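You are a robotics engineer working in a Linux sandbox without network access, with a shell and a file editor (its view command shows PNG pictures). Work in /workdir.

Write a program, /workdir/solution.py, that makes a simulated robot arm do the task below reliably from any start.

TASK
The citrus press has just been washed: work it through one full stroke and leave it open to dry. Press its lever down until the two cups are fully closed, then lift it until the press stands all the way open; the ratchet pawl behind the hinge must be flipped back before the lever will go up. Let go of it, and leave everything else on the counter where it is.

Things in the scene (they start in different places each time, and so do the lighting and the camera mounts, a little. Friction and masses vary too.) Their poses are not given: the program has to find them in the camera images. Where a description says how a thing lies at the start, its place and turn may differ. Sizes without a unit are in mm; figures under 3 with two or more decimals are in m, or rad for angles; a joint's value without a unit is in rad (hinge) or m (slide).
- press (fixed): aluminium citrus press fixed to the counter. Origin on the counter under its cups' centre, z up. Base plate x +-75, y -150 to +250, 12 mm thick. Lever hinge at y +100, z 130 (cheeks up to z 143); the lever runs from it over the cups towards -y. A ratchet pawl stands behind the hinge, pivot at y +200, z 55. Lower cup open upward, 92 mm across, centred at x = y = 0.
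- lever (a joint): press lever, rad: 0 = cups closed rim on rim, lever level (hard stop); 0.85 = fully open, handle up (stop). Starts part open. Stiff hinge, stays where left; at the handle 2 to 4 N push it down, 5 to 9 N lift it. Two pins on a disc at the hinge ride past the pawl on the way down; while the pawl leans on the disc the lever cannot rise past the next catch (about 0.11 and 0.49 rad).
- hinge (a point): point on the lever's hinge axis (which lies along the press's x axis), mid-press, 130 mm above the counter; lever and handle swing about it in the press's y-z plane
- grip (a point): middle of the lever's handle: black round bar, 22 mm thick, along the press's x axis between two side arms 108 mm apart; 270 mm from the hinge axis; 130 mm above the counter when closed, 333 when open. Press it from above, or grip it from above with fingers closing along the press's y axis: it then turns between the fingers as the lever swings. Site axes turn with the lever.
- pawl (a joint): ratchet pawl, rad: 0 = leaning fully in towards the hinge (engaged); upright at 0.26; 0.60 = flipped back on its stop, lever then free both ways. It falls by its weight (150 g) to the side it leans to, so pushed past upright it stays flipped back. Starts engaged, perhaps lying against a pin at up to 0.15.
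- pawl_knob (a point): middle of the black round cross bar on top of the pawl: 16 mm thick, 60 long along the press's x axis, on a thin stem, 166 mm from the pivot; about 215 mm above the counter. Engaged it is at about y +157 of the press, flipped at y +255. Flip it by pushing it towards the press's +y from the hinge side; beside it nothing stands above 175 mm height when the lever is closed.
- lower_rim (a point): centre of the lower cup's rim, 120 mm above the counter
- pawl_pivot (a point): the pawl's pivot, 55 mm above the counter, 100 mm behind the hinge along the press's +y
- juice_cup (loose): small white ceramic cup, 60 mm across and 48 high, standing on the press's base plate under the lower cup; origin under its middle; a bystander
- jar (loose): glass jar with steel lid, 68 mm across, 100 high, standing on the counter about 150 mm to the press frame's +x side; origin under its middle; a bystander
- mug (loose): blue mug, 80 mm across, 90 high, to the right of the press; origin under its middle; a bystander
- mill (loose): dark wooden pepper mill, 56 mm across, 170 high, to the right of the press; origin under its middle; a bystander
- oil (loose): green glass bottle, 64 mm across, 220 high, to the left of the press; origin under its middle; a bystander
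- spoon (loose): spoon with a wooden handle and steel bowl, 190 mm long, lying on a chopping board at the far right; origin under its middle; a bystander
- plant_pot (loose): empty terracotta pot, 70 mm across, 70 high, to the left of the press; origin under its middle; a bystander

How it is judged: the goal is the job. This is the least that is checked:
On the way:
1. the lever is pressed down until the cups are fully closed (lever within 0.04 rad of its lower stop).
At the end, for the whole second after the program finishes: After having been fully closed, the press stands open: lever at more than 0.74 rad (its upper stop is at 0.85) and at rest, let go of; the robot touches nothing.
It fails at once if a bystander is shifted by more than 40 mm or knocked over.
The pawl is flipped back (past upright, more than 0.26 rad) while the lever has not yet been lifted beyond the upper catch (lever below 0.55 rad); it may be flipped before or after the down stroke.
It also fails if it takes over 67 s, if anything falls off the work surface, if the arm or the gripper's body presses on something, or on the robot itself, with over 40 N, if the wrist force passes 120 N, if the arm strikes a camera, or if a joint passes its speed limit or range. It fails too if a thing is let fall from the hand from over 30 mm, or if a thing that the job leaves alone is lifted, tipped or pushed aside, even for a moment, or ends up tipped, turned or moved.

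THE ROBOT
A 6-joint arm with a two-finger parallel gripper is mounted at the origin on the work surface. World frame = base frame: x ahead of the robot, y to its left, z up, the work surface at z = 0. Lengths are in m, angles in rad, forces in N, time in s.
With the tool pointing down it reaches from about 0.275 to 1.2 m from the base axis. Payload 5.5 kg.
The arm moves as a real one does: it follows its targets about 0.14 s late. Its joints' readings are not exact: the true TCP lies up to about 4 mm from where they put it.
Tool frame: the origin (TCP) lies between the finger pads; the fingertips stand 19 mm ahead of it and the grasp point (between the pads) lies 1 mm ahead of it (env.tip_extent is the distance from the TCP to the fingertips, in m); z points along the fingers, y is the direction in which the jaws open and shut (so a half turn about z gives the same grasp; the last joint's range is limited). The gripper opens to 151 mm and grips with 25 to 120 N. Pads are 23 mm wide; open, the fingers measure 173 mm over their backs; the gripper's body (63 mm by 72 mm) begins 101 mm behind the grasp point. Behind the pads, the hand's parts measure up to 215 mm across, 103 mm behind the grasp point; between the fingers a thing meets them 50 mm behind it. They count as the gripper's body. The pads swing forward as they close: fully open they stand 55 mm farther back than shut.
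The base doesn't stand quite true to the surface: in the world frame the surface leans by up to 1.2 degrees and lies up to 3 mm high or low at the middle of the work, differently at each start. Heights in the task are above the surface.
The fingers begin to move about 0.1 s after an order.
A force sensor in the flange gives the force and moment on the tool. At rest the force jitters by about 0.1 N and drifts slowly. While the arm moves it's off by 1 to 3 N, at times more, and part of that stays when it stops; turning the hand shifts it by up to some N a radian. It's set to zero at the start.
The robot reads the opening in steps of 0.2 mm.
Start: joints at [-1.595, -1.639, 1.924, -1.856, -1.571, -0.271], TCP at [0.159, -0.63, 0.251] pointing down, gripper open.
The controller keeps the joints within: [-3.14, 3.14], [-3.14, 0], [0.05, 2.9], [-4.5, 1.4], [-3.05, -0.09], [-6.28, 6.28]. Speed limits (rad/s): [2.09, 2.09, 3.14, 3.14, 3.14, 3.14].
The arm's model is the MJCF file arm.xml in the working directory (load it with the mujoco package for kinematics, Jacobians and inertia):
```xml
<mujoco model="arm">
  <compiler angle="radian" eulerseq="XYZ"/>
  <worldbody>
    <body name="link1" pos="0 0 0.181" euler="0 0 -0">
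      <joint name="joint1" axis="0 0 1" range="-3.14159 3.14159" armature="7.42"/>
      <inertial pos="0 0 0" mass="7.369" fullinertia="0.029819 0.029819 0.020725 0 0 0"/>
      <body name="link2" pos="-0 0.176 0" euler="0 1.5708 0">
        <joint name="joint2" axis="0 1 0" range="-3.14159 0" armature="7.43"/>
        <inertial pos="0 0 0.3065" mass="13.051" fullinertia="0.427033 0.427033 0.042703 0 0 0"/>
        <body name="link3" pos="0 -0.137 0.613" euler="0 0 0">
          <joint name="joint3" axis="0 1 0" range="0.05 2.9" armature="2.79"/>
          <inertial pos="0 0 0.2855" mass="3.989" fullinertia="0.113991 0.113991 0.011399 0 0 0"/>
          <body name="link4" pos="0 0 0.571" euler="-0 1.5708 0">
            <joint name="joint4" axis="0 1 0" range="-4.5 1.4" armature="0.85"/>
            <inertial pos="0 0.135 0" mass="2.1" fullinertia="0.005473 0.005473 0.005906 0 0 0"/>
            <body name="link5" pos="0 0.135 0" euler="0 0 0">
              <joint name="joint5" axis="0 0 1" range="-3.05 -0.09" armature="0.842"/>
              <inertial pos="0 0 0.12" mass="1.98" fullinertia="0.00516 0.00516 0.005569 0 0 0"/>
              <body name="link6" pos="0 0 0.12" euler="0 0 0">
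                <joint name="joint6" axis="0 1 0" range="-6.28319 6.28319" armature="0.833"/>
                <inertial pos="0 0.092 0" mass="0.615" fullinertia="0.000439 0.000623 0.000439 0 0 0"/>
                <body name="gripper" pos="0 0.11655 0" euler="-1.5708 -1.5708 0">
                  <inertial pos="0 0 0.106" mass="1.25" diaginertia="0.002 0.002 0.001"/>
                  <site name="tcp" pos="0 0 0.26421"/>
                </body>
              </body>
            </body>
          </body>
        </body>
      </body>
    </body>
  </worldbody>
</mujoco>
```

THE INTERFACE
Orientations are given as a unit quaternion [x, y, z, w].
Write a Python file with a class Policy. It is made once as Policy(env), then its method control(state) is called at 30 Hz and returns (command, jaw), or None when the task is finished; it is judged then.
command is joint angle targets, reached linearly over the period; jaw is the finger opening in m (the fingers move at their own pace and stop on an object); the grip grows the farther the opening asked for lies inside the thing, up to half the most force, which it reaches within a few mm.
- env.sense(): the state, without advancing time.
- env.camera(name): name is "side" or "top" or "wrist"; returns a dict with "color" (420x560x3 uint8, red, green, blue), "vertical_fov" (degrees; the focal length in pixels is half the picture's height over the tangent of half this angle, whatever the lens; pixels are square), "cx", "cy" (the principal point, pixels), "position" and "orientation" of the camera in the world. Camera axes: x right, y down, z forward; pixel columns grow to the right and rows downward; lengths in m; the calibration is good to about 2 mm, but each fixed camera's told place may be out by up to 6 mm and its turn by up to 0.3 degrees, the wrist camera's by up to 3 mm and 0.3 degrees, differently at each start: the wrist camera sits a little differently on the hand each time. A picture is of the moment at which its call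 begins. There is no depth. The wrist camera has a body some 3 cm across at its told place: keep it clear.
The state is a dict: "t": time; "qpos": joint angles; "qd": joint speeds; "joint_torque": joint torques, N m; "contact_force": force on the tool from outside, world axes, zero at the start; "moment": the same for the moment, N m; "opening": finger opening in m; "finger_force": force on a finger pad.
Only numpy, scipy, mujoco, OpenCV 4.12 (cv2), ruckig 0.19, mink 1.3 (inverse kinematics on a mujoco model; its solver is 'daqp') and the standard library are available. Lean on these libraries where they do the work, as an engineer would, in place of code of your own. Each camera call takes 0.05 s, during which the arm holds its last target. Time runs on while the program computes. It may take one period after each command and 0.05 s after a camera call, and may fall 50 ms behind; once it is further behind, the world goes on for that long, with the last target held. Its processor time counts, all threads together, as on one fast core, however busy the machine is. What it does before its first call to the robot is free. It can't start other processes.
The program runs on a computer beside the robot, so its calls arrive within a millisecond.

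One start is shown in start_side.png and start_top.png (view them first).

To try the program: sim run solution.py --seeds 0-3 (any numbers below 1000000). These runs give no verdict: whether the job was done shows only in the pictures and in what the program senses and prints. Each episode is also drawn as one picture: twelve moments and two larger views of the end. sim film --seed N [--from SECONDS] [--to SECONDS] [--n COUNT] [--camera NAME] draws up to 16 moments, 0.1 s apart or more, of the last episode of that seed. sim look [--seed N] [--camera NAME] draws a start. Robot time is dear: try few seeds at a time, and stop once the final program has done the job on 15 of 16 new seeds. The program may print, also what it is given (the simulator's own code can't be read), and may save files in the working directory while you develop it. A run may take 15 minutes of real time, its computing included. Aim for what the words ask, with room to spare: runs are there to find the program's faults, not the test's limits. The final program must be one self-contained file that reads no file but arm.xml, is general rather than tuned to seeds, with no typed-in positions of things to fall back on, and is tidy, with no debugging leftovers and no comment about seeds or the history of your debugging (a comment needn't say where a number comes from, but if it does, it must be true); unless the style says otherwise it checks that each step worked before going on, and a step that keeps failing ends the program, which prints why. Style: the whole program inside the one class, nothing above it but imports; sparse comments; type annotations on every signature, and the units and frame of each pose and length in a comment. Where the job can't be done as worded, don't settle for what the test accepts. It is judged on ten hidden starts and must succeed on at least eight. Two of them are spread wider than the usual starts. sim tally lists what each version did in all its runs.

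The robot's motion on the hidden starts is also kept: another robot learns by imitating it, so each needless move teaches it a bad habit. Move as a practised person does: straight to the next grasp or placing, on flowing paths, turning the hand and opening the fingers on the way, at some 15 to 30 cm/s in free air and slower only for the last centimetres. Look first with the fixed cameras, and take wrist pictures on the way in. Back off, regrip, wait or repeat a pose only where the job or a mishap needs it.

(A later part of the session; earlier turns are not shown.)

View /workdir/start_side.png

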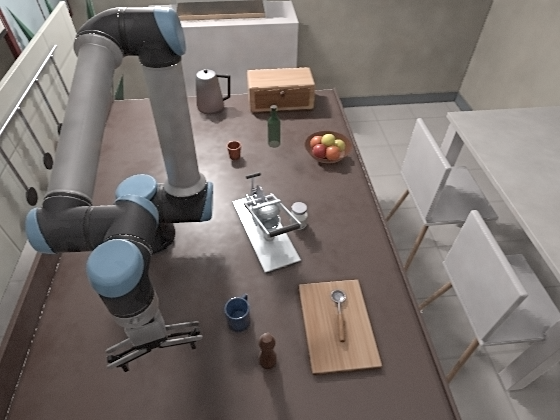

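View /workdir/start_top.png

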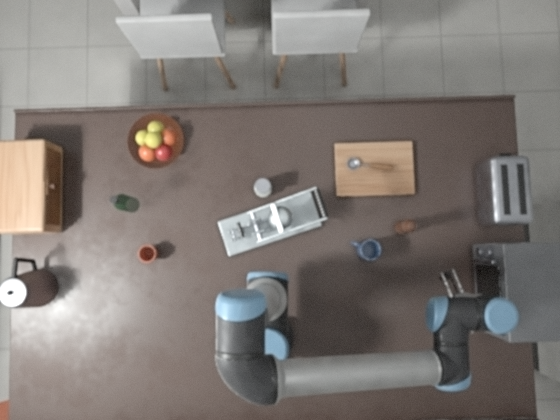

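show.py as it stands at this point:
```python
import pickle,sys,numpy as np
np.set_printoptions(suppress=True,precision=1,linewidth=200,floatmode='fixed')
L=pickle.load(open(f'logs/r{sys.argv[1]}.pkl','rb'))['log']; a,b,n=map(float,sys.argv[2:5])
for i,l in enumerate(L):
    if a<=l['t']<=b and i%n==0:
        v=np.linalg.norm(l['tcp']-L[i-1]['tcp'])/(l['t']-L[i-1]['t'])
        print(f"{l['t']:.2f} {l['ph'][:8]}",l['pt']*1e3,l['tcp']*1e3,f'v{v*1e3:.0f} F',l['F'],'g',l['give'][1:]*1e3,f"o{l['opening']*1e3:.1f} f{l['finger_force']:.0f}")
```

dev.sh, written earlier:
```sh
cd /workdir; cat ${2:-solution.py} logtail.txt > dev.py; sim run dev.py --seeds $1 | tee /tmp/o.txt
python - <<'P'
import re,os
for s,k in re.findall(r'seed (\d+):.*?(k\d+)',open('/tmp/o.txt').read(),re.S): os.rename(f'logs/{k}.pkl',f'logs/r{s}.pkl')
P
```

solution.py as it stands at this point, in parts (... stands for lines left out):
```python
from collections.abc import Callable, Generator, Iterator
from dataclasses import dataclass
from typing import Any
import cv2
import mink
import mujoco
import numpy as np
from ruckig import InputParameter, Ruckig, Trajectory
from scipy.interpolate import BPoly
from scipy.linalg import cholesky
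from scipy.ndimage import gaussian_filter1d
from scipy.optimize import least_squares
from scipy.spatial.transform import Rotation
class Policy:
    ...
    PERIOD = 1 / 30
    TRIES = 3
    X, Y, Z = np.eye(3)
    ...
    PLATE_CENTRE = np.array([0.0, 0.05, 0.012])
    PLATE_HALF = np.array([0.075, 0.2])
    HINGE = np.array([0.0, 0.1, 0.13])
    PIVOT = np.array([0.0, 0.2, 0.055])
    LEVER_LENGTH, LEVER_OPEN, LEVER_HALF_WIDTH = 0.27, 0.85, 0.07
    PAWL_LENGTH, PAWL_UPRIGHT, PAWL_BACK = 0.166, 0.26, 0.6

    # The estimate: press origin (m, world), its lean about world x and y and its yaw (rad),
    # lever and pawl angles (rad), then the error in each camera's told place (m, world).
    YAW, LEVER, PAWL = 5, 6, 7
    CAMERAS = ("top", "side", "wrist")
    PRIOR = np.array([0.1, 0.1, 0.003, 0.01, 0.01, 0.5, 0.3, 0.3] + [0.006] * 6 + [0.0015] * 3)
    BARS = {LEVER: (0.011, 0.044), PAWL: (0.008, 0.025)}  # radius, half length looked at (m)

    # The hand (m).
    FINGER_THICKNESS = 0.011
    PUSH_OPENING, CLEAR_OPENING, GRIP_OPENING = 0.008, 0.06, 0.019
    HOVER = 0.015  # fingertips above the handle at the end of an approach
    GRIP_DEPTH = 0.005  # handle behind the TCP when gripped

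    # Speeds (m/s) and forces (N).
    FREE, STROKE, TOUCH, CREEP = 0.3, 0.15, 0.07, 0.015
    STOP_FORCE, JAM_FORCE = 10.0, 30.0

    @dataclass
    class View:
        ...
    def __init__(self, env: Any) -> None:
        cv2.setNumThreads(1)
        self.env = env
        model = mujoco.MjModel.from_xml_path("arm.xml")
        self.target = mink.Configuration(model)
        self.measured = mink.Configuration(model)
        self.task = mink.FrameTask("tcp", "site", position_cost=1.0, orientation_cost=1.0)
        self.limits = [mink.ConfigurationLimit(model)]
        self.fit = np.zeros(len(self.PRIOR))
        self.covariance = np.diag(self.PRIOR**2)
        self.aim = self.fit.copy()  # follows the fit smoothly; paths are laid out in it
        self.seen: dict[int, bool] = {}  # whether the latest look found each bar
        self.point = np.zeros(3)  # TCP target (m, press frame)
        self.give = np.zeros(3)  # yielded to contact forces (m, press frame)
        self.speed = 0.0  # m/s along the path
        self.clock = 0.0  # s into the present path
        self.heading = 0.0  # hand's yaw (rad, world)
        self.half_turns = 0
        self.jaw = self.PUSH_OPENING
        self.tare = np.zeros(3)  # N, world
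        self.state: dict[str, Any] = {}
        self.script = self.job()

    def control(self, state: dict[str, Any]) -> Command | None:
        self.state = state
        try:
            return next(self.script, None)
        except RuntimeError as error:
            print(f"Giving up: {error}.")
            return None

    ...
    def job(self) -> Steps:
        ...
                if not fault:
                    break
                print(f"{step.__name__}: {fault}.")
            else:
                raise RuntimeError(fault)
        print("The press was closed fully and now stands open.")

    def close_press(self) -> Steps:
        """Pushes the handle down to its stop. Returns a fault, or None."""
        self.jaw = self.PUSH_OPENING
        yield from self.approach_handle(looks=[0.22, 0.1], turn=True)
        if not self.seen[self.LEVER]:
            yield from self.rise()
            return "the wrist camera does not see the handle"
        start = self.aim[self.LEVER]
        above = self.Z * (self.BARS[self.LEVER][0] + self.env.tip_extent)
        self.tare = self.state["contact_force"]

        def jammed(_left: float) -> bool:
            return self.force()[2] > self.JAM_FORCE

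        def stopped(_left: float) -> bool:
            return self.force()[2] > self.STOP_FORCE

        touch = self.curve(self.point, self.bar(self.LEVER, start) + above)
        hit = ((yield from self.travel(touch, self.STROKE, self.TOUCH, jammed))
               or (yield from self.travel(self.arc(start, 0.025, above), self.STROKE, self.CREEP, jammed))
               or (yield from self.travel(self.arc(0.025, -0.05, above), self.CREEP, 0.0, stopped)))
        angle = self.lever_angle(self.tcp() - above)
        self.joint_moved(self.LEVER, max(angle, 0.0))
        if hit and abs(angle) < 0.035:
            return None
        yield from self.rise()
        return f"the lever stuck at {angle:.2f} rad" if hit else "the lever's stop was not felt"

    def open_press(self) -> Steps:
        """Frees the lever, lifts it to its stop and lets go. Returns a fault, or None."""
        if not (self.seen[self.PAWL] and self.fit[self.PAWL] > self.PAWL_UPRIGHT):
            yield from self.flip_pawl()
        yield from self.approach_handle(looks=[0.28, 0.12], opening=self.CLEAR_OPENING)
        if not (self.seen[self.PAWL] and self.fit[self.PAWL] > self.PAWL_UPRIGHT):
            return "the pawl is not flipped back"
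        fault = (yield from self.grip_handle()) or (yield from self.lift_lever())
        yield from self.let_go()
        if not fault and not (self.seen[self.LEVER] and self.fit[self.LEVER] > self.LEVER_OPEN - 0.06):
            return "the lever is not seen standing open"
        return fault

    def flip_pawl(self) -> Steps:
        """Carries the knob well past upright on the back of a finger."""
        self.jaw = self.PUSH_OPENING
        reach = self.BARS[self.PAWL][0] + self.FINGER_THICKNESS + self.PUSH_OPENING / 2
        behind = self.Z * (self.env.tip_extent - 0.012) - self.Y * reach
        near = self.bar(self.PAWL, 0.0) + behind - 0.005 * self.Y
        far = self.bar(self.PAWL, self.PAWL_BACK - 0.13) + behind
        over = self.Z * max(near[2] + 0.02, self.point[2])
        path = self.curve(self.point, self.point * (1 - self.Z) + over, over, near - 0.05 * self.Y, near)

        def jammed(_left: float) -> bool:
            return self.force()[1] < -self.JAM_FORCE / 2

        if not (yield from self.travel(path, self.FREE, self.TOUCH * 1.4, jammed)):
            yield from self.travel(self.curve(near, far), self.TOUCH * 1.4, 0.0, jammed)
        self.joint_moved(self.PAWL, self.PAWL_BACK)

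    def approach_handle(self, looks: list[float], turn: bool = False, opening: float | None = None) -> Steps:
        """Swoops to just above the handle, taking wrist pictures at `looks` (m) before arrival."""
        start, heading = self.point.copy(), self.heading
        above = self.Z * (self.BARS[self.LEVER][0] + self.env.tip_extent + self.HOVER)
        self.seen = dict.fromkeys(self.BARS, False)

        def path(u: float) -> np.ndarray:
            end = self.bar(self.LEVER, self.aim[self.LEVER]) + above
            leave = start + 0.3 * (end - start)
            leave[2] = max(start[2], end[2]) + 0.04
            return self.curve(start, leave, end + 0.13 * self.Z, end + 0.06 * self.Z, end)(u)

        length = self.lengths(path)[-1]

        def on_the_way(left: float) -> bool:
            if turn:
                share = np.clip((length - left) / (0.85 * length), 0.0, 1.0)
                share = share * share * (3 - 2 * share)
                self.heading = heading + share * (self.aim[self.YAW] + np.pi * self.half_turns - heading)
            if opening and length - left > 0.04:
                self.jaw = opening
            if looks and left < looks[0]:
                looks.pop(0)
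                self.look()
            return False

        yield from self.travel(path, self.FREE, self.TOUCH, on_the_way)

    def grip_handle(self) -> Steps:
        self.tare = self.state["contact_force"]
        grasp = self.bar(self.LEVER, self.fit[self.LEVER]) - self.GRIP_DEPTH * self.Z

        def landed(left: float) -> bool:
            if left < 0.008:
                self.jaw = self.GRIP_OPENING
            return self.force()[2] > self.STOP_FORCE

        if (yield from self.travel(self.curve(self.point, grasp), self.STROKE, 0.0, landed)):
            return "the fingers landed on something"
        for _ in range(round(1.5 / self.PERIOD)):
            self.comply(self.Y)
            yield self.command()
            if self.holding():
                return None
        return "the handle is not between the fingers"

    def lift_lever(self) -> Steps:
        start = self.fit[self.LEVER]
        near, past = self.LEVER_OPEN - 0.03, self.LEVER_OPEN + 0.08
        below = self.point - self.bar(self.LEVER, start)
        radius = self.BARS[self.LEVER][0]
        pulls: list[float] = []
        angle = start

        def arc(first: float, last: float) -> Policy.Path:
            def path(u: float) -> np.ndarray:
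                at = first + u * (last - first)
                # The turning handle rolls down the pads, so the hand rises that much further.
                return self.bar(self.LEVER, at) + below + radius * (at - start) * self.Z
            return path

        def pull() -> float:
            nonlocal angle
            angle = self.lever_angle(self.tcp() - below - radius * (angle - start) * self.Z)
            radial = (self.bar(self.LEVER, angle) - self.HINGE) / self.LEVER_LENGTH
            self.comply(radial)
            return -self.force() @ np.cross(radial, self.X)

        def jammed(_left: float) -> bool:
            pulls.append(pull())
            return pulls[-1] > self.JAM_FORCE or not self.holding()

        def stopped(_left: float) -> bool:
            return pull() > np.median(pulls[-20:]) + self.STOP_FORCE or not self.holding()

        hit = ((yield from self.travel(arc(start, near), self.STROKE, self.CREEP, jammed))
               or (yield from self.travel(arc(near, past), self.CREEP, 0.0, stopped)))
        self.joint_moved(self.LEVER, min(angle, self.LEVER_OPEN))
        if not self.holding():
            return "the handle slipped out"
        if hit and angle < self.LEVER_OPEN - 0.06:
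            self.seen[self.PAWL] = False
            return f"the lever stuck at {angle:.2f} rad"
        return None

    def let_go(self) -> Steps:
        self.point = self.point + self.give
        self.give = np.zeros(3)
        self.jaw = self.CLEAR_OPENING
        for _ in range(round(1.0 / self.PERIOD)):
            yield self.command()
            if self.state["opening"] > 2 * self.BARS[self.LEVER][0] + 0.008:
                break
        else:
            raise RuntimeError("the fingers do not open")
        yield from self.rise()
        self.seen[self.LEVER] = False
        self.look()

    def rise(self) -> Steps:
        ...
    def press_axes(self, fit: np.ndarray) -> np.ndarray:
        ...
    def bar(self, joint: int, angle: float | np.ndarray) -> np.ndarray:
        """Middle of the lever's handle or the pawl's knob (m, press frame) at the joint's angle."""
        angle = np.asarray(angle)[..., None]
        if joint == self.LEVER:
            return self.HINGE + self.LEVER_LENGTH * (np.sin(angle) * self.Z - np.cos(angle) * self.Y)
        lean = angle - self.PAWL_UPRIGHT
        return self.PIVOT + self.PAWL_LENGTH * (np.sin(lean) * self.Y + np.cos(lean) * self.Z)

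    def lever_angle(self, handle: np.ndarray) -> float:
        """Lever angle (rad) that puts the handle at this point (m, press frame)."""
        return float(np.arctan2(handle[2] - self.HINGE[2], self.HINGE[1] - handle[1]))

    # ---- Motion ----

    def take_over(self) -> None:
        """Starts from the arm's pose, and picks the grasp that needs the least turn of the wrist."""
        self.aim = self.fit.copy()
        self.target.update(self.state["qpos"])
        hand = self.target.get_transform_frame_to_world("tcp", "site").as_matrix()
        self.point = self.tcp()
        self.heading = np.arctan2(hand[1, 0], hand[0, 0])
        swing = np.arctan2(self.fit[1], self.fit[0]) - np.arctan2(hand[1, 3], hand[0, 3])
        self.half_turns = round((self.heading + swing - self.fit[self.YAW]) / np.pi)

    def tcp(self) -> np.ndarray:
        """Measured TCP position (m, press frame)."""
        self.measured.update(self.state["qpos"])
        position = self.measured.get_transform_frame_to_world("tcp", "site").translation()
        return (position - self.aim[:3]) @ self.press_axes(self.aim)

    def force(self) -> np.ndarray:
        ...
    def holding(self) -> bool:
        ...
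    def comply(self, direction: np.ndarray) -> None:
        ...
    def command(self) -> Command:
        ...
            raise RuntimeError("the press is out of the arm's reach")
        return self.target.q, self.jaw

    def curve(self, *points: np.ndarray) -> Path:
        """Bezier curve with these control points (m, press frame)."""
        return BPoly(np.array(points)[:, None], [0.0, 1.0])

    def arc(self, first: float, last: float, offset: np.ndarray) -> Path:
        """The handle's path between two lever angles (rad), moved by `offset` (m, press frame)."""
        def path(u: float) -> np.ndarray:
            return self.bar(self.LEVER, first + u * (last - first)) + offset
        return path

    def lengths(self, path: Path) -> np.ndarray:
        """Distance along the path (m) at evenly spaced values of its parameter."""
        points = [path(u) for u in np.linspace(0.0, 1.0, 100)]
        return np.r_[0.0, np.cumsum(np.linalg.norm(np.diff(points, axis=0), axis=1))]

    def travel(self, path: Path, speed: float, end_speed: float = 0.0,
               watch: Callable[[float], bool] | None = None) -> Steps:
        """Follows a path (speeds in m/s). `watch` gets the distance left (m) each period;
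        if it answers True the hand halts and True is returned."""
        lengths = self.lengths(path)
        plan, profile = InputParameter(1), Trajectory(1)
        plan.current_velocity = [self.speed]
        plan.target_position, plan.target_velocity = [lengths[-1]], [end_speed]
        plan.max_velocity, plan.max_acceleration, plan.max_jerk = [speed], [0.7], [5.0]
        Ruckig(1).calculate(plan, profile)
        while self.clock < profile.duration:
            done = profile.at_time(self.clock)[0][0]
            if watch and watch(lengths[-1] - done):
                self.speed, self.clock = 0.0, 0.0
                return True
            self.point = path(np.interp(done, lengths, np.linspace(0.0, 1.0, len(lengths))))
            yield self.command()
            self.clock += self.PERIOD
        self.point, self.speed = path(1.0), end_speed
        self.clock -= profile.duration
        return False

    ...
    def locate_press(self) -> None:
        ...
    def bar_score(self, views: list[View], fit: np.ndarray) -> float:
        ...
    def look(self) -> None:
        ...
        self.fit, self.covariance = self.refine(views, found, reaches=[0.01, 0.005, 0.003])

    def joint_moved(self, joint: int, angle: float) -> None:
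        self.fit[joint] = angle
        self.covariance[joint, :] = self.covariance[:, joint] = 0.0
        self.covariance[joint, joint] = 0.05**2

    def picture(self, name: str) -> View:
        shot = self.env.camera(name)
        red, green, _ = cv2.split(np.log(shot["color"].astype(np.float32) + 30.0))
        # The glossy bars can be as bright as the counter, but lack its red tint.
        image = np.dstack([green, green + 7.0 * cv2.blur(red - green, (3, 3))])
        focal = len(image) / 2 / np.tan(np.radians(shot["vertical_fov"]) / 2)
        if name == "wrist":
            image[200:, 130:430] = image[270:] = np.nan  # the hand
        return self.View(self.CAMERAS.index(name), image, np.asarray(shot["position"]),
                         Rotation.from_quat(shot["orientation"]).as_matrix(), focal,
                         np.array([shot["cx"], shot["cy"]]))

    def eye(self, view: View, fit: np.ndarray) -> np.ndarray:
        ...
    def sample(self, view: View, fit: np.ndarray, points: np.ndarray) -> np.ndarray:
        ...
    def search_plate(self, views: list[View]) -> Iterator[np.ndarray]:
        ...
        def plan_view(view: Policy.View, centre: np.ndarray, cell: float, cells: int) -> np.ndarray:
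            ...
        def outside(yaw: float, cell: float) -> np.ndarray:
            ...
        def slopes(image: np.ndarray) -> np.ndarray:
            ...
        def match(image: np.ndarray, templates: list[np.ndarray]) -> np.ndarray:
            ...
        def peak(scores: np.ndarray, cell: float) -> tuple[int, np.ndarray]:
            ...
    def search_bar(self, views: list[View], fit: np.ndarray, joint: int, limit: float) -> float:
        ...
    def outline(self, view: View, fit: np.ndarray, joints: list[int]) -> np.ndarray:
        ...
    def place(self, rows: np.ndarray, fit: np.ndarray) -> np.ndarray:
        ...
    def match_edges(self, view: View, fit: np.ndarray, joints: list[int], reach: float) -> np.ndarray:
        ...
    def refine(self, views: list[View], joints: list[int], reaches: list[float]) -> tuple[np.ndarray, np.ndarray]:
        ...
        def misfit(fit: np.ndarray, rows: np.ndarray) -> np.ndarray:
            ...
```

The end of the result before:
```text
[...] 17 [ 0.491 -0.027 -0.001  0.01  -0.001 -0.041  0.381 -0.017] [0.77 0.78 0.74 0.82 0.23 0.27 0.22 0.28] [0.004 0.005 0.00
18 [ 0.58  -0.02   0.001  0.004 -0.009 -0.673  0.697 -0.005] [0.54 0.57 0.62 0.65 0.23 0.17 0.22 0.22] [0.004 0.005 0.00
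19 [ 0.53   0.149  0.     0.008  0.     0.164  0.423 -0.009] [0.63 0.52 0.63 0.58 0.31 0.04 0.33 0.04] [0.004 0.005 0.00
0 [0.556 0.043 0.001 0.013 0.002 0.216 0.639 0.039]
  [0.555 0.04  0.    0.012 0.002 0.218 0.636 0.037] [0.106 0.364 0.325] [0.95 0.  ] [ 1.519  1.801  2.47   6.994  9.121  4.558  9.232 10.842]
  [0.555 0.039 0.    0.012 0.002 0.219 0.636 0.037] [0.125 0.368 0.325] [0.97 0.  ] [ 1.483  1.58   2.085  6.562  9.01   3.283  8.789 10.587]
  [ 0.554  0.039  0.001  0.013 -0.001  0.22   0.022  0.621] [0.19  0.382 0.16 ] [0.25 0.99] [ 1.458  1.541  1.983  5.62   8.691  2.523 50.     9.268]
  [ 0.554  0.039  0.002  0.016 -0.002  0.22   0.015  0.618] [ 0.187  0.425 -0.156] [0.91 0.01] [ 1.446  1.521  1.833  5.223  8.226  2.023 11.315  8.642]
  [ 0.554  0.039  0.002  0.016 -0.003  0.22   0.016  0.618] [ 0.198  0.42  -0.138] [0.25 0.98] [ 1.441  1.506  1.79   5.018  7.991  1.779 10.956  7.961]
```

```bash
cd /workdir; python - <<'E'
t=open('solution.py').read()
def rep(a,b):
    global t
    assert t.count(a)>=1,a
    t=t.replace(a,b)
a=t.index("    def close_press"); b=t.index("    def flip_pawl")
t=t[:a]+'''    def close_press(self) -> Steps:
        """Pushes the handle down to its stop. Returns a fault, or None."""
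        self.jaw = self.PUSH_OPENING
        yield from self.approach_handle(self.PUSH_OPENING, looks=[0.16, 0.06])
        if not self.seen[self.LEVER]:
            yield from self.rise()
            return "the wrist camera does not see the handle"
        self.tare = self.state["contact_force"]

        def jammed(_left: float) -> bool:
            return self.force()[2] > self.JAM_FORCE

        def stopped(_left: float) -> bool:
            return self.force()[2] > self.STOP_FORCE

        stroke = self.arc(self.on_handle, self.aim[self.LEVER] + self.HOVER, self.NEAR_STOP)
        hit = ((yield from self.travel(stroke, self.STROKE, self.CREEP, jammed))
               or (yield from self.travel(self.arc(self.on_handle, self.NEAR_STOP, -0.06), self.CREEP, 0.0, stopped)))
        height = self.tcp()[2] - self.on_handle(0.0)[2]
        angle = np.arcsin(height / self.LEVER_LENGTH)
        if hit and angle < 0.06:
            self.joint_moved(self.LEVER, 0.0)
            self.handle_felt(height)
            self.halt()
            return None
        self.joint_moved(self.LEVER, max(angle, 0.0))
        self.halt()
        yield from self.rise()
        return f"the lever stuck at {angle:.2f} rad" if hit else "the lever's stop was not felt"

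    def open_press(self) -> Steps:
        """Frees the lever, lifts it to its stop and lets go. Returns a fault, or None."""
        if not self.pawl_back():
            yield from self.flip_pawl()
        yield from self.approach_handle(self.CLEAR_OPENING, looks=[0.29, 0.1])
        if not self.pawl_back():
            return "the pawl is not flipped back"
        fault = (yield from self.grip_handle()) or (yield from self.lift_lever())
        yield from self.let_go()
        if not fault and not (self.seen[self.LEVER] and self.fit[self.LEVER] > self.LEVER_OPEN - 0.06):
            return "the lever is not seen standing open"
        return fault

    def pawl_back(self) -> bool:
        return self.seen[self.PAWL] and self.fit[self.PAWL] > self.PAWL_UPRIGHT

'''+t[b:]
a=t.index("    def approach_handle"); b=t.index("    def grip_handle")
t=t[:a]+'''    def approach_handle(self, opening: float, looks: list[float]) -> Steps:
        """Swoops to just above the handle, turning the hand, setting the fingers to `opening` (m)
        and taking wrist pictures at `looks` (m) before arrival."""
        start, heading = self.point.copy(), self.heading
        self.seen[self.LEVER] = False

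        def path(u: float) -> np.ndarray:
            end = self.on_handle(self.aim[self.LEVER] + self.HOVER)
            leave = start + 0.3 * (end - start)
            leave[2] = max(start[2], end[2]) + 0.04
            return self.curve(start, leave, end + 0.13 * self.Z, end + 0.06 * self.Z, end)(u)

        length = self.lengths(path)[-1]

        def on_the_way(left: float) -> bool:
            share = np.clip((length - left) / (0.85 * length), 0.0, 1.0)
            share = share * share * (3 - 2 * share)
            self.heading = heading + share * (self.aim[self.YAW] + np.pi * self.half_turns - heading)
            if share > 0.04:
                self.jaw = opening
            if looks and left < looks[0]:
                looks.pop(0)
                self.look()
            return False

        yield from self.travel(path, self.FREE, self.TOUCH, on_the_way)

'''+t[b:]
rep('''        self.joint_moved(self.PAWL, self.PAWL_BACK)
''','''        self.joint_moved(self.PAWL, self.PAWL_BACK)
        self.seen[self.PAWL] = False
''')
a=t.index("        def arc(first"); b=t.index("        def pull()")
t=t[:a]+'''        def held(at: float) -> np.ndarray:
            # The turning handle rolls down the pads, so the hand rises that much further.
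            return self.bar(self.LEVER, at) + below + radius * (at - start) * self.Z

'''+t[b:]
rep("self.tcp() - below - radius * (angle - start) * self.Z)","self.tcp() - held(angle) + self.bar(self.LEVER, angle))")
rep("self.travel(arc(start","self.travel(self.arc(held, start"); rep("self.travel(arc(near","self.travel(self.arc(held, near")
rep("self.LEVER_OPEN - 0.03,","self.LEVER_OPEN - self.NEAR_STOP,")
rep('''        self.point = self.point + self.give
        self.give = np.zeros(3)
''','''        self.halt()
''')
a=t.index("    def arc(self"); b=t.index("    def lengths")
t=t[:a]+'''    def arc(self, place: Path, first: float, last: float) -> Path:
        """The path between two lever angles (rad); `place` gives the TCP (m, press frame) at an angle."""
        def path(u: float) -> np.ndarray:
            return place(first + u * (last - first))
        return path

'''+t[b:]
rep('''    def lever_angle(''','''    def on_handle(self, angle: float) -> np.ndarray:
        """TCP (m, press frame) with the fingertips on the handle, which rolls across them as it turns."""
        radius = self.BARS[self.LEVER][0]
        return self.bar(self.LEVER, angle) + (radius + self.env.tip_extent) * self.Z + radius * (angle - 0.25) * self.Y

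    def lever_angle(''')
rep('''    def tcp(self)''','''    def halt(self) -> None:
        """Takes the load off: the target becomes the place where the hand is."""
        self.aim = self.fit.copy()
        self.point, self.give = self.tcp(), np.zeros(3)
        self.speed = self.clock = 0.0

    def tcp(self)''')
rep('''        self.aim = self.fit.copy()
        self.target.update(self.state["qpos"])''','''        self.halt()
        self.target.update(self.state["qpos"])''')
rep("        self.point = self.tcp()\n        self.heading","        self.heading")
rep("                self.speed, self.clock = 0.0, 0.0\n","                self.halt()\n")
rep('''    def picture(self''','''    def handle_felt(self, error: float) -> None:
        """Kalman update: the handle was touched this much (m) higher than estimated."""
        arm = self.press_axes(self.fit) @ self.bar(self.LEVER, self.fit[self.LEVER])
        slope = np.zeros(len(self.fit))
        slope[2:5] = 1.0, arm[1], -arm[0]
        gain = self.covariance @ slope / (slope @ self.covariance @ slope + 0.001**2)
        self.fit = self.fit + gain * error
        self.covariance = self.covariance - np.outer(gain, slope @ self.covariance)

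    def picture(self''')
rep("    HOVER = 0.015  # fingertips above the handle at the end of an approach\n","")
rep("    # Speeds","    # In rad of the lever's swing: where an approach ends above the handle; where creeping begins.\n    HOVER, NEAR_STOP = 0.06, 0.035\n\n    # Speeds")
rep("self.seen: dict[int, bool] = {}  # whether the latest look found each bar","self.seen = dict.fromkeys(self.BARS, False)  # found by the wrist camera since last moved")
rep("PUSH_OPENING, CLEAR_OPENING, GRIP_OPENING = 0.008","PUSH_OPENING, CLEAR_OPENING, GRIP_OPENING = 0.005")
rep("[0.1, 0.1, 0.003,","[0.1, 0.1, 0.004,")
open('solution.py','w').write(t)
t=open('logtail.txt').read()
rep("    def control","    def handle_felt(s,e):\n        print('felt',round(e*1e3,1)); super().handle_felt(e)\n    def control")
open('logtail.txt','w').write(t)
E
bash dev.sh 6; python show.py 6 3 5.4 2; python show.py 6 9 20 2
```

```text
seed 6: ran (16.05 s)
  peaks (forces smoothed over 0.04 s; joint_speed as a share of its limit): {'wrist_N': 47.42, 'joint_speed': 0.34}
  printed:
    look 2.37 [ 0.475  0.063  0.003  0.005 -0.001 -0.003  0.719  0.001] -> [ 0.472  0.062  0.003  0.005  0.001 -0.004  0.722  0.003] [0.86, 0.0] 0.071
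    look 2.78 [ 0.472  0.062  0.003  0.005  0.001 -0.004  0.722  0.003] -> [ 0.473  0.062  0.004  0.003  0.002 -0.004  0.72   0.017] [0.93, 0.45] 0.081
    moved 5.5 6 0.0 [-4.9  1.7 11. ]
    felt 0.8
    moved 8.03 7 0.6 [-0.8 -0.9 -0.2]
    look 8.83 [ 0.473  0.062  0.005  0.002  0.002 -0.004  0.     0.6  ] -> [ 0.473  0.061  0.004  0.001  0.004 -0.004  0.     0.609] [0.24, 0.89] 0.062
    look 9.52 [ 0.473  0.061  0.004  0.001  0.004 -0.004  0.     0.609] -> [ 0.473  0.061  0.004  0.001  0.007 -0.004  0.004  0.61 ] [0.98, 0.0] 0.057
    moved 13.67 6 0.85 [ 11.  -18.2 -13.8]
    look 14.7 [ 0.473  0.061  0.004  0.001  0.007 -0.004  0.85   0.61 ] -> [ 0.473  0.061  0.004  0.001  0.008 -0.004  0.849  0.61 ] [0.96, 0.16] 0.051
    The press was closed fully and now stands open.
    k39695263
seed 6 drawn, picture: /workdir/pics/film_22_6.png
1 run
3.00 approach [ -0.3 -86.7 367.0] [ -6.7 -99.4 394.1] v202 F [-6.9 -1.1  1.2] g [0.0 0.0] o5.0 f0
3.07 approach [ -0.0 -86.2 358.8] [ -3.2 -92.6 383.2] v196 F [-6.3 -0.4  0.3] g [0.0 0.0] o5.0 f0
3.13 approach [ -0.0 -86.1 353.1] [ -1.4 -88.8 372.2] v168 F [-7.1 -0.5  0.2] g [0.0 0.0] o5.0 f0
3.20 close_pr [  0.0 -87.3 348.8] [ -0.7 -87.1 363.2] v130 F [0.0 0.0 0.0] g [0.0 0.0] o5.0 f0
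3.27 close_pr [  0.0 -91.0 345.1] [ -0.3 -86.5 356.2] v96 F [-0.9 -0.8 -0.3] g [0.0 0.0] o5.0 f0
3.33 close_pr [  0.0 -96.0 340.0] [ -0.2 -87.4 351.2] v75 F [-0.6 -0.5  0.3] g [0.0 0.0] o5.0 f0
3.40 close_pr [   0.0 -102.3  333.2] [ -0.1 -90.1 346.8] v80 F [-1.0  0.0  1.0] g [0.0 0.0] o5.0 f0
3.47 close_pr [   0.0 -108.8  325.6] [  0.1 -94.4 342.0] v104 F [-0.5 -0.4  1.1] g [0.0 0.0] o5.0 f0
3.53 close_pr [   0.0 -115.0  317.8] [  0.1 -99.9 335.8] v129 F [-1.7  0.4  5.9] g [0.0 0.0] o5.0 f3
3.60 close_pr [   0.0 -121.0  309.7] [   0.2 -106.0  328.9] v142 F [-2.1  0.1  3.9] g [0.0 0.0] o5.0 f1
3.67 close_pr [   0.0 -126.6  301.5] [   0.2 -112.2  321.3] v148 F [-3.3  0.2  3.7] g [0.0 0.0] o5.0 f2
3.73 close_pr [   0.0 -132.0  293.1] [   0.1 -118.2  313.4] v149 F [-2.3 -0.0  3.5] g [0.0 0.0] o5.0 f1
3.80 close_pr [   0.0 -137.1  284.5] [   0.1 -124.0  305.3] v150 F [-2.9  0.6  3.2] g [0.0 0.0] o5.0 f1
3.87 close_pr [   0.0 -141.8  275.7] [   0.1 -129.5  296.9] v150 F [-2.5  0.2  2.3] g [0.0 0.0] o5.0 f1
3.93 close_pr [   0.0 -146.3  266.7] [   0.1 -134.7  288.4] v150 F [-1.4  0.3  2.5] g [0.0 0.0] o5.0 f1
4.00 close_pr [   0.0 -150.4  257.6] [   0.1 -139.6  279.7] v150 F [-2.3  0.1  3.4] g [0.0 0.0] o5.0 f1
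4.07 close_pr [   0.0 -154.2  248.4] [   0.1 -144.2  270.8] v150 F [-2.7 -0.3  3.2] g [0.0 0.0] o5.0 f1
4.13 close_pr [   0.0 -157.7  239.0] [   0.1 -148.5  261.7] v150 F [-2.9 -0.3  3.0] g [0.0 0.0] o5.0 f1
4.20 close_pr [   0.0 -160.8  229.5] [   0.0 -152.4  252.5] v151 F [-2.9  0.1  2.9] g [0.0 0.0] o5.0 f1
4.27 close_pr [   0.0 -163.6  219.9] [   0.0 -156.0  243.2] v150 F [-3.6 -0.1  4.2] g [0.0 0.0] o5.0 f1
4.33 close_pr [   0.0 -166.0  210.2] [   0.0 -159.3  233.7] v150 F [-3.5 -0.3  3.9] g [0.0 0.0] o5.0 f1
4.40 close_pr [   0.0 -168.1  200.4] [   0.0 -162.3  224.2] v150 F [-3.0  0.3  3.2] g [0.0 0.0] o5.0 f1
4.47 close_pr [   0.0 -169.8  190.6] [   0.0 -164.8  214.5] v150 F [-3.6 -0.8  3.1] g [0.0 0.0] o5.0 f1
4.53 close_pr [   0.0 -171.0  181.7] [   0.0 -167.1  204.8] v150 F [-4.1 -1.0  3.1] g [0.0 0.0] o5.0 f1
4.60 close_pr [   0.0 -171.7  175.1] [  -0.0 -168.9  195.1] v147 F [-3.7 -1.4  3.2] g [0.0 0.0] o5.0 f1
4.67 close_pr [   0.0 -172.0  171.4] [  -0.1 -170.3  186.1] v132 F [-3.1 -1.5  2.8] g [0.0 0.0] o5.0 f1
4.73 close_pr [   0.0 -172.2  169.8] [  -0.1 -171.2  178.9] v99 F [-2.8 -0.9  1.8] g [0.0 0.0] o5.0 f1
4.80 close_pr [   0.0 -172.2  168.8] [  -0.2 -171.7  174.0] v65 F [-1.7 -1.3  1.9] g [0.0 0.0] o5.0 f1
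4.87 close_pr [   0.0 -172.3  167.8] [  -0.2 -172.0  171.2] v36 F [-2.4 -0.6  2.1] g [0.0 0.0] o5.0 f1
4.93 close_pr [   0.0 -172.4  166.8] [  -0.2 -172.1  169.5] v22 F [-2.8 -0.7  2.5] g [0.0 0.0] o5.0 f1
5.00 close_pr [   0.0 -172.4  165.8] [  -0.1 -172.2  168.4] v17 F [-2.5 -0.4  2.4] g [0.0 0.0] o5.0 f1
5.07 close_pr [   0.0 -172.5  164.8] [  -0.1 -172.3  167.3] v15 F [-2.5 -0.6  2.7] g [0.0 0.0] o5.0 f1
5.13 close_pr [   0.0 -172.6  163.8] [  -0.1 -172.4  166.3] v15 F [-2.4 -0.6  2.3] g [0.0 0.0] o5.0 f1
5.20 close_pr [   0.0 -172.6  162.8] [  -0.1 -172.5  165.3] v15 F [-2.7 -0.6  2.5] g [0.0 0.0] o5.0 f1
5.27 close_pr [   0.0 -172.7  161.8] [  -0.1 -172.5  164.3] v15 F [-3.0 -0.9  2.4] g [0.0 0.0] o5.0 f1
5.33 close_pr [   0.0 -172.7  160.8] [  -0.1 -172.6  163.3] v15 F [-3.3 -0.2  2.4] g [0.0 0.0] o5.0 f1
5.40 close_pr [   0.0 -172.8  159.8] [  -0.1 -172.6  162.3] v15 F [-3.0 -0.4  2.8] g [0.0 0.0] o5.0 f1
9.05 approach [  0.0  10.9 265.0] [ -0.1  56.9 259.9] v250 F [-0.6 -0.3  0.5] g [0.0 0.0] o59.9 f0
9.12 approach [  0.0  -9.1 266.3] [  0.1  38.7 262.1] v281 F [-0.9  0.0  0.0] g [0.0 0.0] o59.9 f0
9.18 approach [  0.0 -29.1 267.1] [  0.3  19.4 264.1] v294 F [-0.3 -1.5  0.9] g [0.0 0.0] o59.9 f0
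9.25 approach [  0.0 -49.1 267.0] [  0.4  -0.3 265.6] v298 F [-1.0 -1.4  0.4] g [0.0 0.0] o59.9 f0
9.32 approach [  0.0 -69.1 266.0] [  0.5 -20.2 266.6] v298 F [ 0.0 -1.2  1.1] g [0.0 0.0] o59.9 f0
9.38 approach [  0.0 -88.9 263.9] [  0.5 -40.2 266.8] v300 F [ 0.1 -1.3 -0.2] g [0.0 0.0] o59.9 f0
9.45 approach [   0.0 -108.6  260.1] [  0.6 -60.1 266.2] v300 F [-0.8 -0.5  0.4] g [0.0 0.0] o59.9 f0
9.52 approach [   0.0 -127.6  254.0] [  0.4 -80.0 264.5] v297 F [-1.0 -1.3  0.7] g [0.0 0.0] o59.9 f0
9.63 approach [   0.0 -145.1  245.0] [  -0.1 -109.3  259.1] v197 F [-0.7 -0.7  0.4] g [0.0 0.0] o59.9 f0
9.70 approach [   0.0 -158.9  232.1] [  -0.0 -122.7  255.2] v222 F [-0.5  0.1  1.4] g [0.0 0.0] o59.9 f0
9.77 approach [   0.0 -166.9  217.3] [   0.3 -137.9  247.8] v261 F [-0.9 -1.8  1.8] g [0.0 0.0] o59.9 f0
9.83 approach [   0.0 -170.1  203.9] [   0.5 -151.8  236.9] v264 F [-0.7 -2.7  1.7] g [0.0 0.0] o59.9 f0
9.90 approach [   0.0 -171.2  193.1] [   0.4 -161.6  223.5] v242 F [-0.8 -1.7  0.8] g [0.0 0.0] o59.9 f0
9.97 approach [   0.0 -171.4  185.4] [   0.2 -167.2  210.2] v208 F [-1.0 -2.0 -0.6] g [0.0 0.0] o59.9 f0
10.03 approach [   0.0 -171.5  179.9] [  -0.0 -169.8  198.7] v167 F [-0.3 -1.7 -0.6] g [0.0 0.0] o59.9 f0
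10.10 grip_han [   0.0 -171.4  175.2] [  -0.1 -170.8  189.7] v126 F [0.0 0.0 0.0] g [0.0 0.0] o59.9 f0
10.17 grip_han [   0.0 -171.3  169.7] [  -0.1 -171.2  183.0] v92 F [ 0.3 -0.0  0.3] g [0.0 0.0] o59.9 f0
10.23 grip_han [   0.0 -171.0  162.3] [  -0.1 -171.3  177.5] v81 F [ 0.5 -0.2  0.4] g [0.0 0.0] o59.9 f0
10.30 grip_han [   0.0 -170.8  153.1] [   0.1 -171.3  171.9] v86 F [ 0.5 -0.4  1.0] g [0.0 0.0] o59.9 f0
10.37 grip_han [   0.0 -170.5  143.6] [   0.1 -171.2  165.1] v108 F [-0.5  0.1  0.6] g [0.0 0.0] o59.9 f0
10.43 grip_han [   0.0 -170.3  135.3] [   0.2 -171.0  156.8] v129 F [ 0.1 -0.1  0.4] g [0.0 0.0] o59.9 f0
10.50 grip_han [   0.0 -170.1  129.6] [   0.1 -170.7  147.8] v136 F [0.3 0.6 0.4] g [0.0 0.0] o59.9 f0
10.57 grip_han [   0.0 -170.0  126.8] [   0.0 -170.4  139.4] v121 F [ 0.4 -0.5 -0.4] g [0.0 0.0] o59.9 f0
10.63 grip_han [   0.0 -170.0  126.2] [  -0.1 -170.1  132.9] v87 F [ 0.0 -0.4 -0.8] g [0.0 0.0] o51.1 f0
10.70 grip_han [   0.0 -170.0  126.2] [  -0.2 -169.9  128.9] v50 F [ 0.2 -0.2 -0.5] g [0.0 0.0] o40.4 f0
10.77 grip_han [   0.0 -170.0  126.2] [  -0.2 -169.9  127.1] v22 F [-0.4 -0.2 -0.4] g [0.0 0.0] o29.7 f0
10.83 lift_lev [   0.0 -169.7  126.2] [   0.0 -168.6  126.5] v37 F [-15.7  33.5  46.7] g [ 0.3 -0.0] o20.7 f32
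10.90 lift_lev [   0.0 -169.3  127.2] [   0.1 -168.5  126.8] v1 F [-15.6  27.4  36.5] g [ 0.6 -0.0] o20.2 f40
10.97 lift_lev [   0.0 -169.0  130.5] [   0.1 -168.4  126.9] v3 F [-13.7  23.5  30.4] g [ 0.9 -0.0] o20.2 f40
11.03 lift_lev [   0.0 -168.6  136.9] [  -0.1 -168.2  127.4] v11 F [-2.2 13.9  3.4] g [ 1.1 -0.0] o20.2 f38
11.10 lift_lev [   0.0 -168.1  145.7] [  -0.3 -168.0  129.4] v42 F [ 6.2  6.2 -8.4] g [ 1.2 -0.0] o20.0 f37
11.17 lift_lev [   0.0 -167.2  155.6] [  -0.2 -168.0  134.5] v86 F [ 7.9  3.3 -9.7] g [ 1.2 -0.0] o20.0 f37
11.23 lift_lev [   0.0 -166.0  165.5] [  -0.2 -167.7  142.0] v121 F [  7.2   2.2 -11.5] g [ 1.2 -0.0] o20.0 f37
11.30 lift_lev [   0.0 -164.4  175.4] [  -0.1 -167.1  151.0] v139 F [  6.0   1.0 -11.2] g [ 1.2 -0.0] o20.0 f37
11.37 lift_lev [   0.0 -162.5  185.2] [  -0.1 -166.1  160.6] v146 F [  5.7   0.5 -11.1] g [ 1.2 -0.0] o20.0 f36
11.43 lift_lev [   0.0 -160.3  195.0] [  -0.0 -164.8  170.5] v149 F [  6.4   0.5 -11.0] g [ 1.2 -0.0] o20.0 f36
11.50 lift_lev [   0.0 -157.7  204.6] [   0.0 -163.1  180.3] v150 F [  6.3  -0.5 -11.0] g [ 1.2 -0.0] o20.0 f36
11.57 lift_lev [   0.0 -154.9  214.2] [   0.1 -161.1  190.1] v150 F [ 5.9 -1.7 -9.8] g [ 1.2 -0.0] o20.0 f36
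11.63 lift_lev [   0.0 -151.6  223.7] [   0.1 -158.8  199.8] v150 F [  6.4  -2.4 -10.0] g [ 1.2 -0.0] o20.0 f35
11.70 lift_lev [   0.0 -148.1  233.0] [   0.1 -156.1  209.5] v150 F [ 7.0 -2.4 -9.4] g [ 1.2 -0.0] o20.0 f35
11.77 lift_lev [   0.0 -144.2  242.3] [   0.2 -153.1  219.0] v150 F [ 7.5 -2.5 -9.7] g [ 1.2 -0.0] o20.0 f35
11.83 lift_lev [   0.0 -140.1  251.3] [   0.2 -149.7  228.5] v150 F [ 7.1 -4.2 -8.8] g [ 1.2 -0.0] o20.0 f35
11.90 lift_lev [   0.0 -135.6  260.3] [   0.2 -146.1  237.8] v150 F [ 5.7 -4.8 -7.9] g [ 1.2 -0.0] o20.0 f34
11.97 lift_lev [   0.0 -130.8  269.0] [   0.3 -142.1  247.0] v150 F [ 5.9 -5.7 -7.9] g [ 1.2 -0.0] o20.0 f34
12.03 lift_lev [   0.0 -125.7  277.7] [   0.3 -137.8  256.0] v150 F [ 5.9 -5.7 -8.1] g [ 1.2 -0.0] o20.0 f34
12.10 lift_lev [   0.0 -120.3  286.1] [   0.3 -133.2  264.9] v150 F [ 5.7 -6.8 -7.0] g [ 1.2 -0.0] o20.0 f34
12.17 lift_lev [   0.0 -114.6  294.3] [   0.3 -128.4  273.6] v150 F [ 6.7 -6.5 -6.4] g [ 1.2 -0.0] o20.0 f33
12.23 lift_lev [   0.0 -108.7  302.3] [   0.4 -123.2  282.2] v150 F [ 6.7 -6.5 -7.1] g [ 1.2 -0.0] o20.0 f33
12.30 lift_lev [   0.0 -102.4  310.2] [   0.4 -117.7  290.6] v150 F [ 6.2 -8.5 -5.0] g [ 1.2 -0.0] o20.0 f33
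12.37 lift_lev [  0.0 -96.1 317.6] [   0.4 -111.9  298.7] v150 F [ 6.8 -8.3 -5.7] g [ 1.2 -0.0] o20.0 f33
12.43 lift_lev [  0.0 -90.5 323.7] [   0.4 -105.9  306.7] v150 F [ 5.9 -8.3 -4.2] g [ 1.2 -0.0] o20.0 f32
12.50 lift_lev [  0.0 -86.8 327.6] [  0.5 -99.8 314.2] v143 F [ 5.5 -9.2 -3.6] g [1.2 0.0] o20.0 f32
12.57 lift_lev [  0.0 -84.9 329.6] [  0.5 -94.2 320.7] v121 F [ 5.1 -8.3 -4.0] g [1.2 0.0] o20.0 f32
12.63 lift_lev [  0.0 -84.0 330.4] [  0.5 -89.9 325.4] v87 F [ 5.7 -7.7 -3.2] g [1.2 0.0] o20.0 f32
12.70 lift_lev [  0.0 -83.3 331.1] [  0.5 -87.1 328.3] v52 F [ 5.4 -7.6 -4.4] g [1.2 0.0] o20.0 f32
12.77 lift_lev [  0.0 -82.6 331.8] [  0.5 -85.5 329.9] v29 F [ 6.1 -8.4 -3.3] g [1.2 0.0] o20.0 f32
12.83 lift_lev [  0.0 -81.9 332.5] [  0.5 -84.5 331.0] v20 F [ 6.2 -8.0 -3.7] g [1.2 0.0] o20.0 f32
12.90 lift_lev [  0.0 -81.2 333.2] [  0.5 -83.7 331.8] v17 F [ 6.4 -8.2 -3.6] g [1.2 0.0] o20.0 f32
12.97 lift_lev [  0.0 -80.5 333.9] [  0.5 -83.0 332.5] v15 F [ 6.5 -8.7 -3.2] g [1.1 0.0] o20.0 f32
13.03 lift_lev [  0.0 -79.7 334.6] [  0.5 -82.3 333.2] v15 F [ 6.4 -8.5 -4.0] g [1.1 0.0] o20.0 f32
13.10 lift_lev [  0.0 -79.0 335.3] [  0.5 -81.6 333.9] v15 F [ 6.7 -8.8 -3.4] g [1.1 0.0] o20.0 f32
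13.17 lift_lev [  0.0 -78.3 336.0] [  0.5 -80.8 334.6] v15 F [ 7.1 -8.7 -3.5] g [1.1 0.0] o20.0 f32
13.23 lift_lev [  0.0 -77.6 336.7] [  0.5 -80.1 335.3] v15 F [ 6.9 -8.7 -3.2] g [1.1 0.0] o20.0 f32
13.30 lift_lev [  0.0 -76.8 337.4] [  0.5 -79.4 336.0] v15 F [ 6.7 -8.9 -3.3] g [1.1 0.0] o20.0 f32
13.37 lift_lev [  0.0 -76.1 338.1] [  0.5 -78.7 336.7] v15 F [ 6.6 -9.1 -3.1] g [1.1 0.0] o20.0 f31
13.43 lift_lev [  0.0 -75.4 338.8] [  0.5 -78.0 337.4] v15 F [ 6.2 -8.9 -3.1] g [1.1 0.0] o20.0 f31
13.50 lift_lev [  0.0 -74.6 339.4] [  0.5 -77.2 338.1] v15 F [ 6.2 -8.9 -3.0] g [1.1 0.1] o20.0 f31
13.57 lift_lev [  0.0 -73.9 340.1] [  0.5 -76.5 338.8] v15 F [ 6.4 -9.0 -2.8] g [1.1 0.1] o20.0 f31
13.63 lift_lev [  0.0 -73.2 340.8] [  0.5 -75.8 339.4] v12 F [  8.9 -14.2  -9.2] g [1.1 0.1] o20.0 f31
13.70 let_go [  0.4 -75.7 339.6] [  0.4 -75.5 339.7] v7 F [ 12.6 -21.9 -18.2] g [0.0 0.0] o20.0 f30
13.77 let_go [  0.4 -75.7 339.6] [  0.5 -75.7 339.7] v8 F [ 10.1 -15.8 -12.2] g [0.0 0.0] o20.0 f31
13.83 let_go [  0.4 -75.7 339.6] [  0.3 -75.4 339.4] v9 F [ 0.1 -0.5  0.0] g [0.0 0.0] o28.8 f0
13.90 rise [  0.4 -75.7 339.6] [  0.4 -75.5 339.5] v3 F [ 0.1 -0.4  0.4] g [0.0 0.0] o39.5 f0
13.97 rise [  0.4 -75.7 340.4] [  0.4 -75.6 339.5] v1 F [ 0.1 -0.6 -0.1] g [0.0 0.0] o50.2 f0
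14.03 rise [  0.4 -75.7 343.4] [  0.4 -75.6 339.6] v2 F [ 0.1 -0.4 -0.1] g [0.0 0.0] o59.5 f0
14.10 rise [  0.4 -75.7 349.5] [  0.3 -75.6 340.3] v15 F [-0.3 -0.4 -0.7] g [0.0 0.0] o59.9 f0
14.17 rise [  0.4 -75.7 358.6] [  0.3 -75.6 342.7] v44 F [ 0.2 -0.1 -0.6] g [0.0 0.0] o59.9 f0
14.23 rise [  0.4 -75.7 370.3] [  0.2 -75.6 347.6] v84 F [ 0.2 -0.1 -1.5] g [0.0 0.0] o59.9 f0
14.30 rise [  0.4 -75.7 383.0] [  0.2 -75.6 355.4] v128 F [-0.1  0.1 -0.9] g [0.0 0.0] o59.9 f0
14.37 rise [  0.4 -75.7 395.4] [  0.3 -75.6 365.7] v163 F [ 0.3 -0.5  0.0] g [0.0 0.0] o59.9 f0
14.43 rise [  0.4 -75.7 405.8] [  0.4 -75.6 377.6] v182 F [ 0.2  0.7 -0.6] g [0.0 0.0] o59.9 f0
14.50 rise [  0.4 -75.7 413.3] [  0.5 -75.7 389.7] v179 F [ 0.7 -0.2  0.3] g [0.0 0.0] o59.9 f0
14.57 rise [  0.4 -75.7 417.7] [  0.6 -75.7 400.6] v156 F [ 0.4 -0.1  1.0] g [0.0 0.0] o59.9 f0
14.63 rise [  0.4 -75.7 419.3] [  0.6 -75.8 409.1] v118 F [0.7 0.2 0.7] g [0.0 0.0] o59.9 f0
14.70 job [  0.4 -75.7 419.6] [  0.6 -75.8 414.8] v75 F [ 0.8 -0.4  1.3] g [0.0 0.0] o59.9 f0
```

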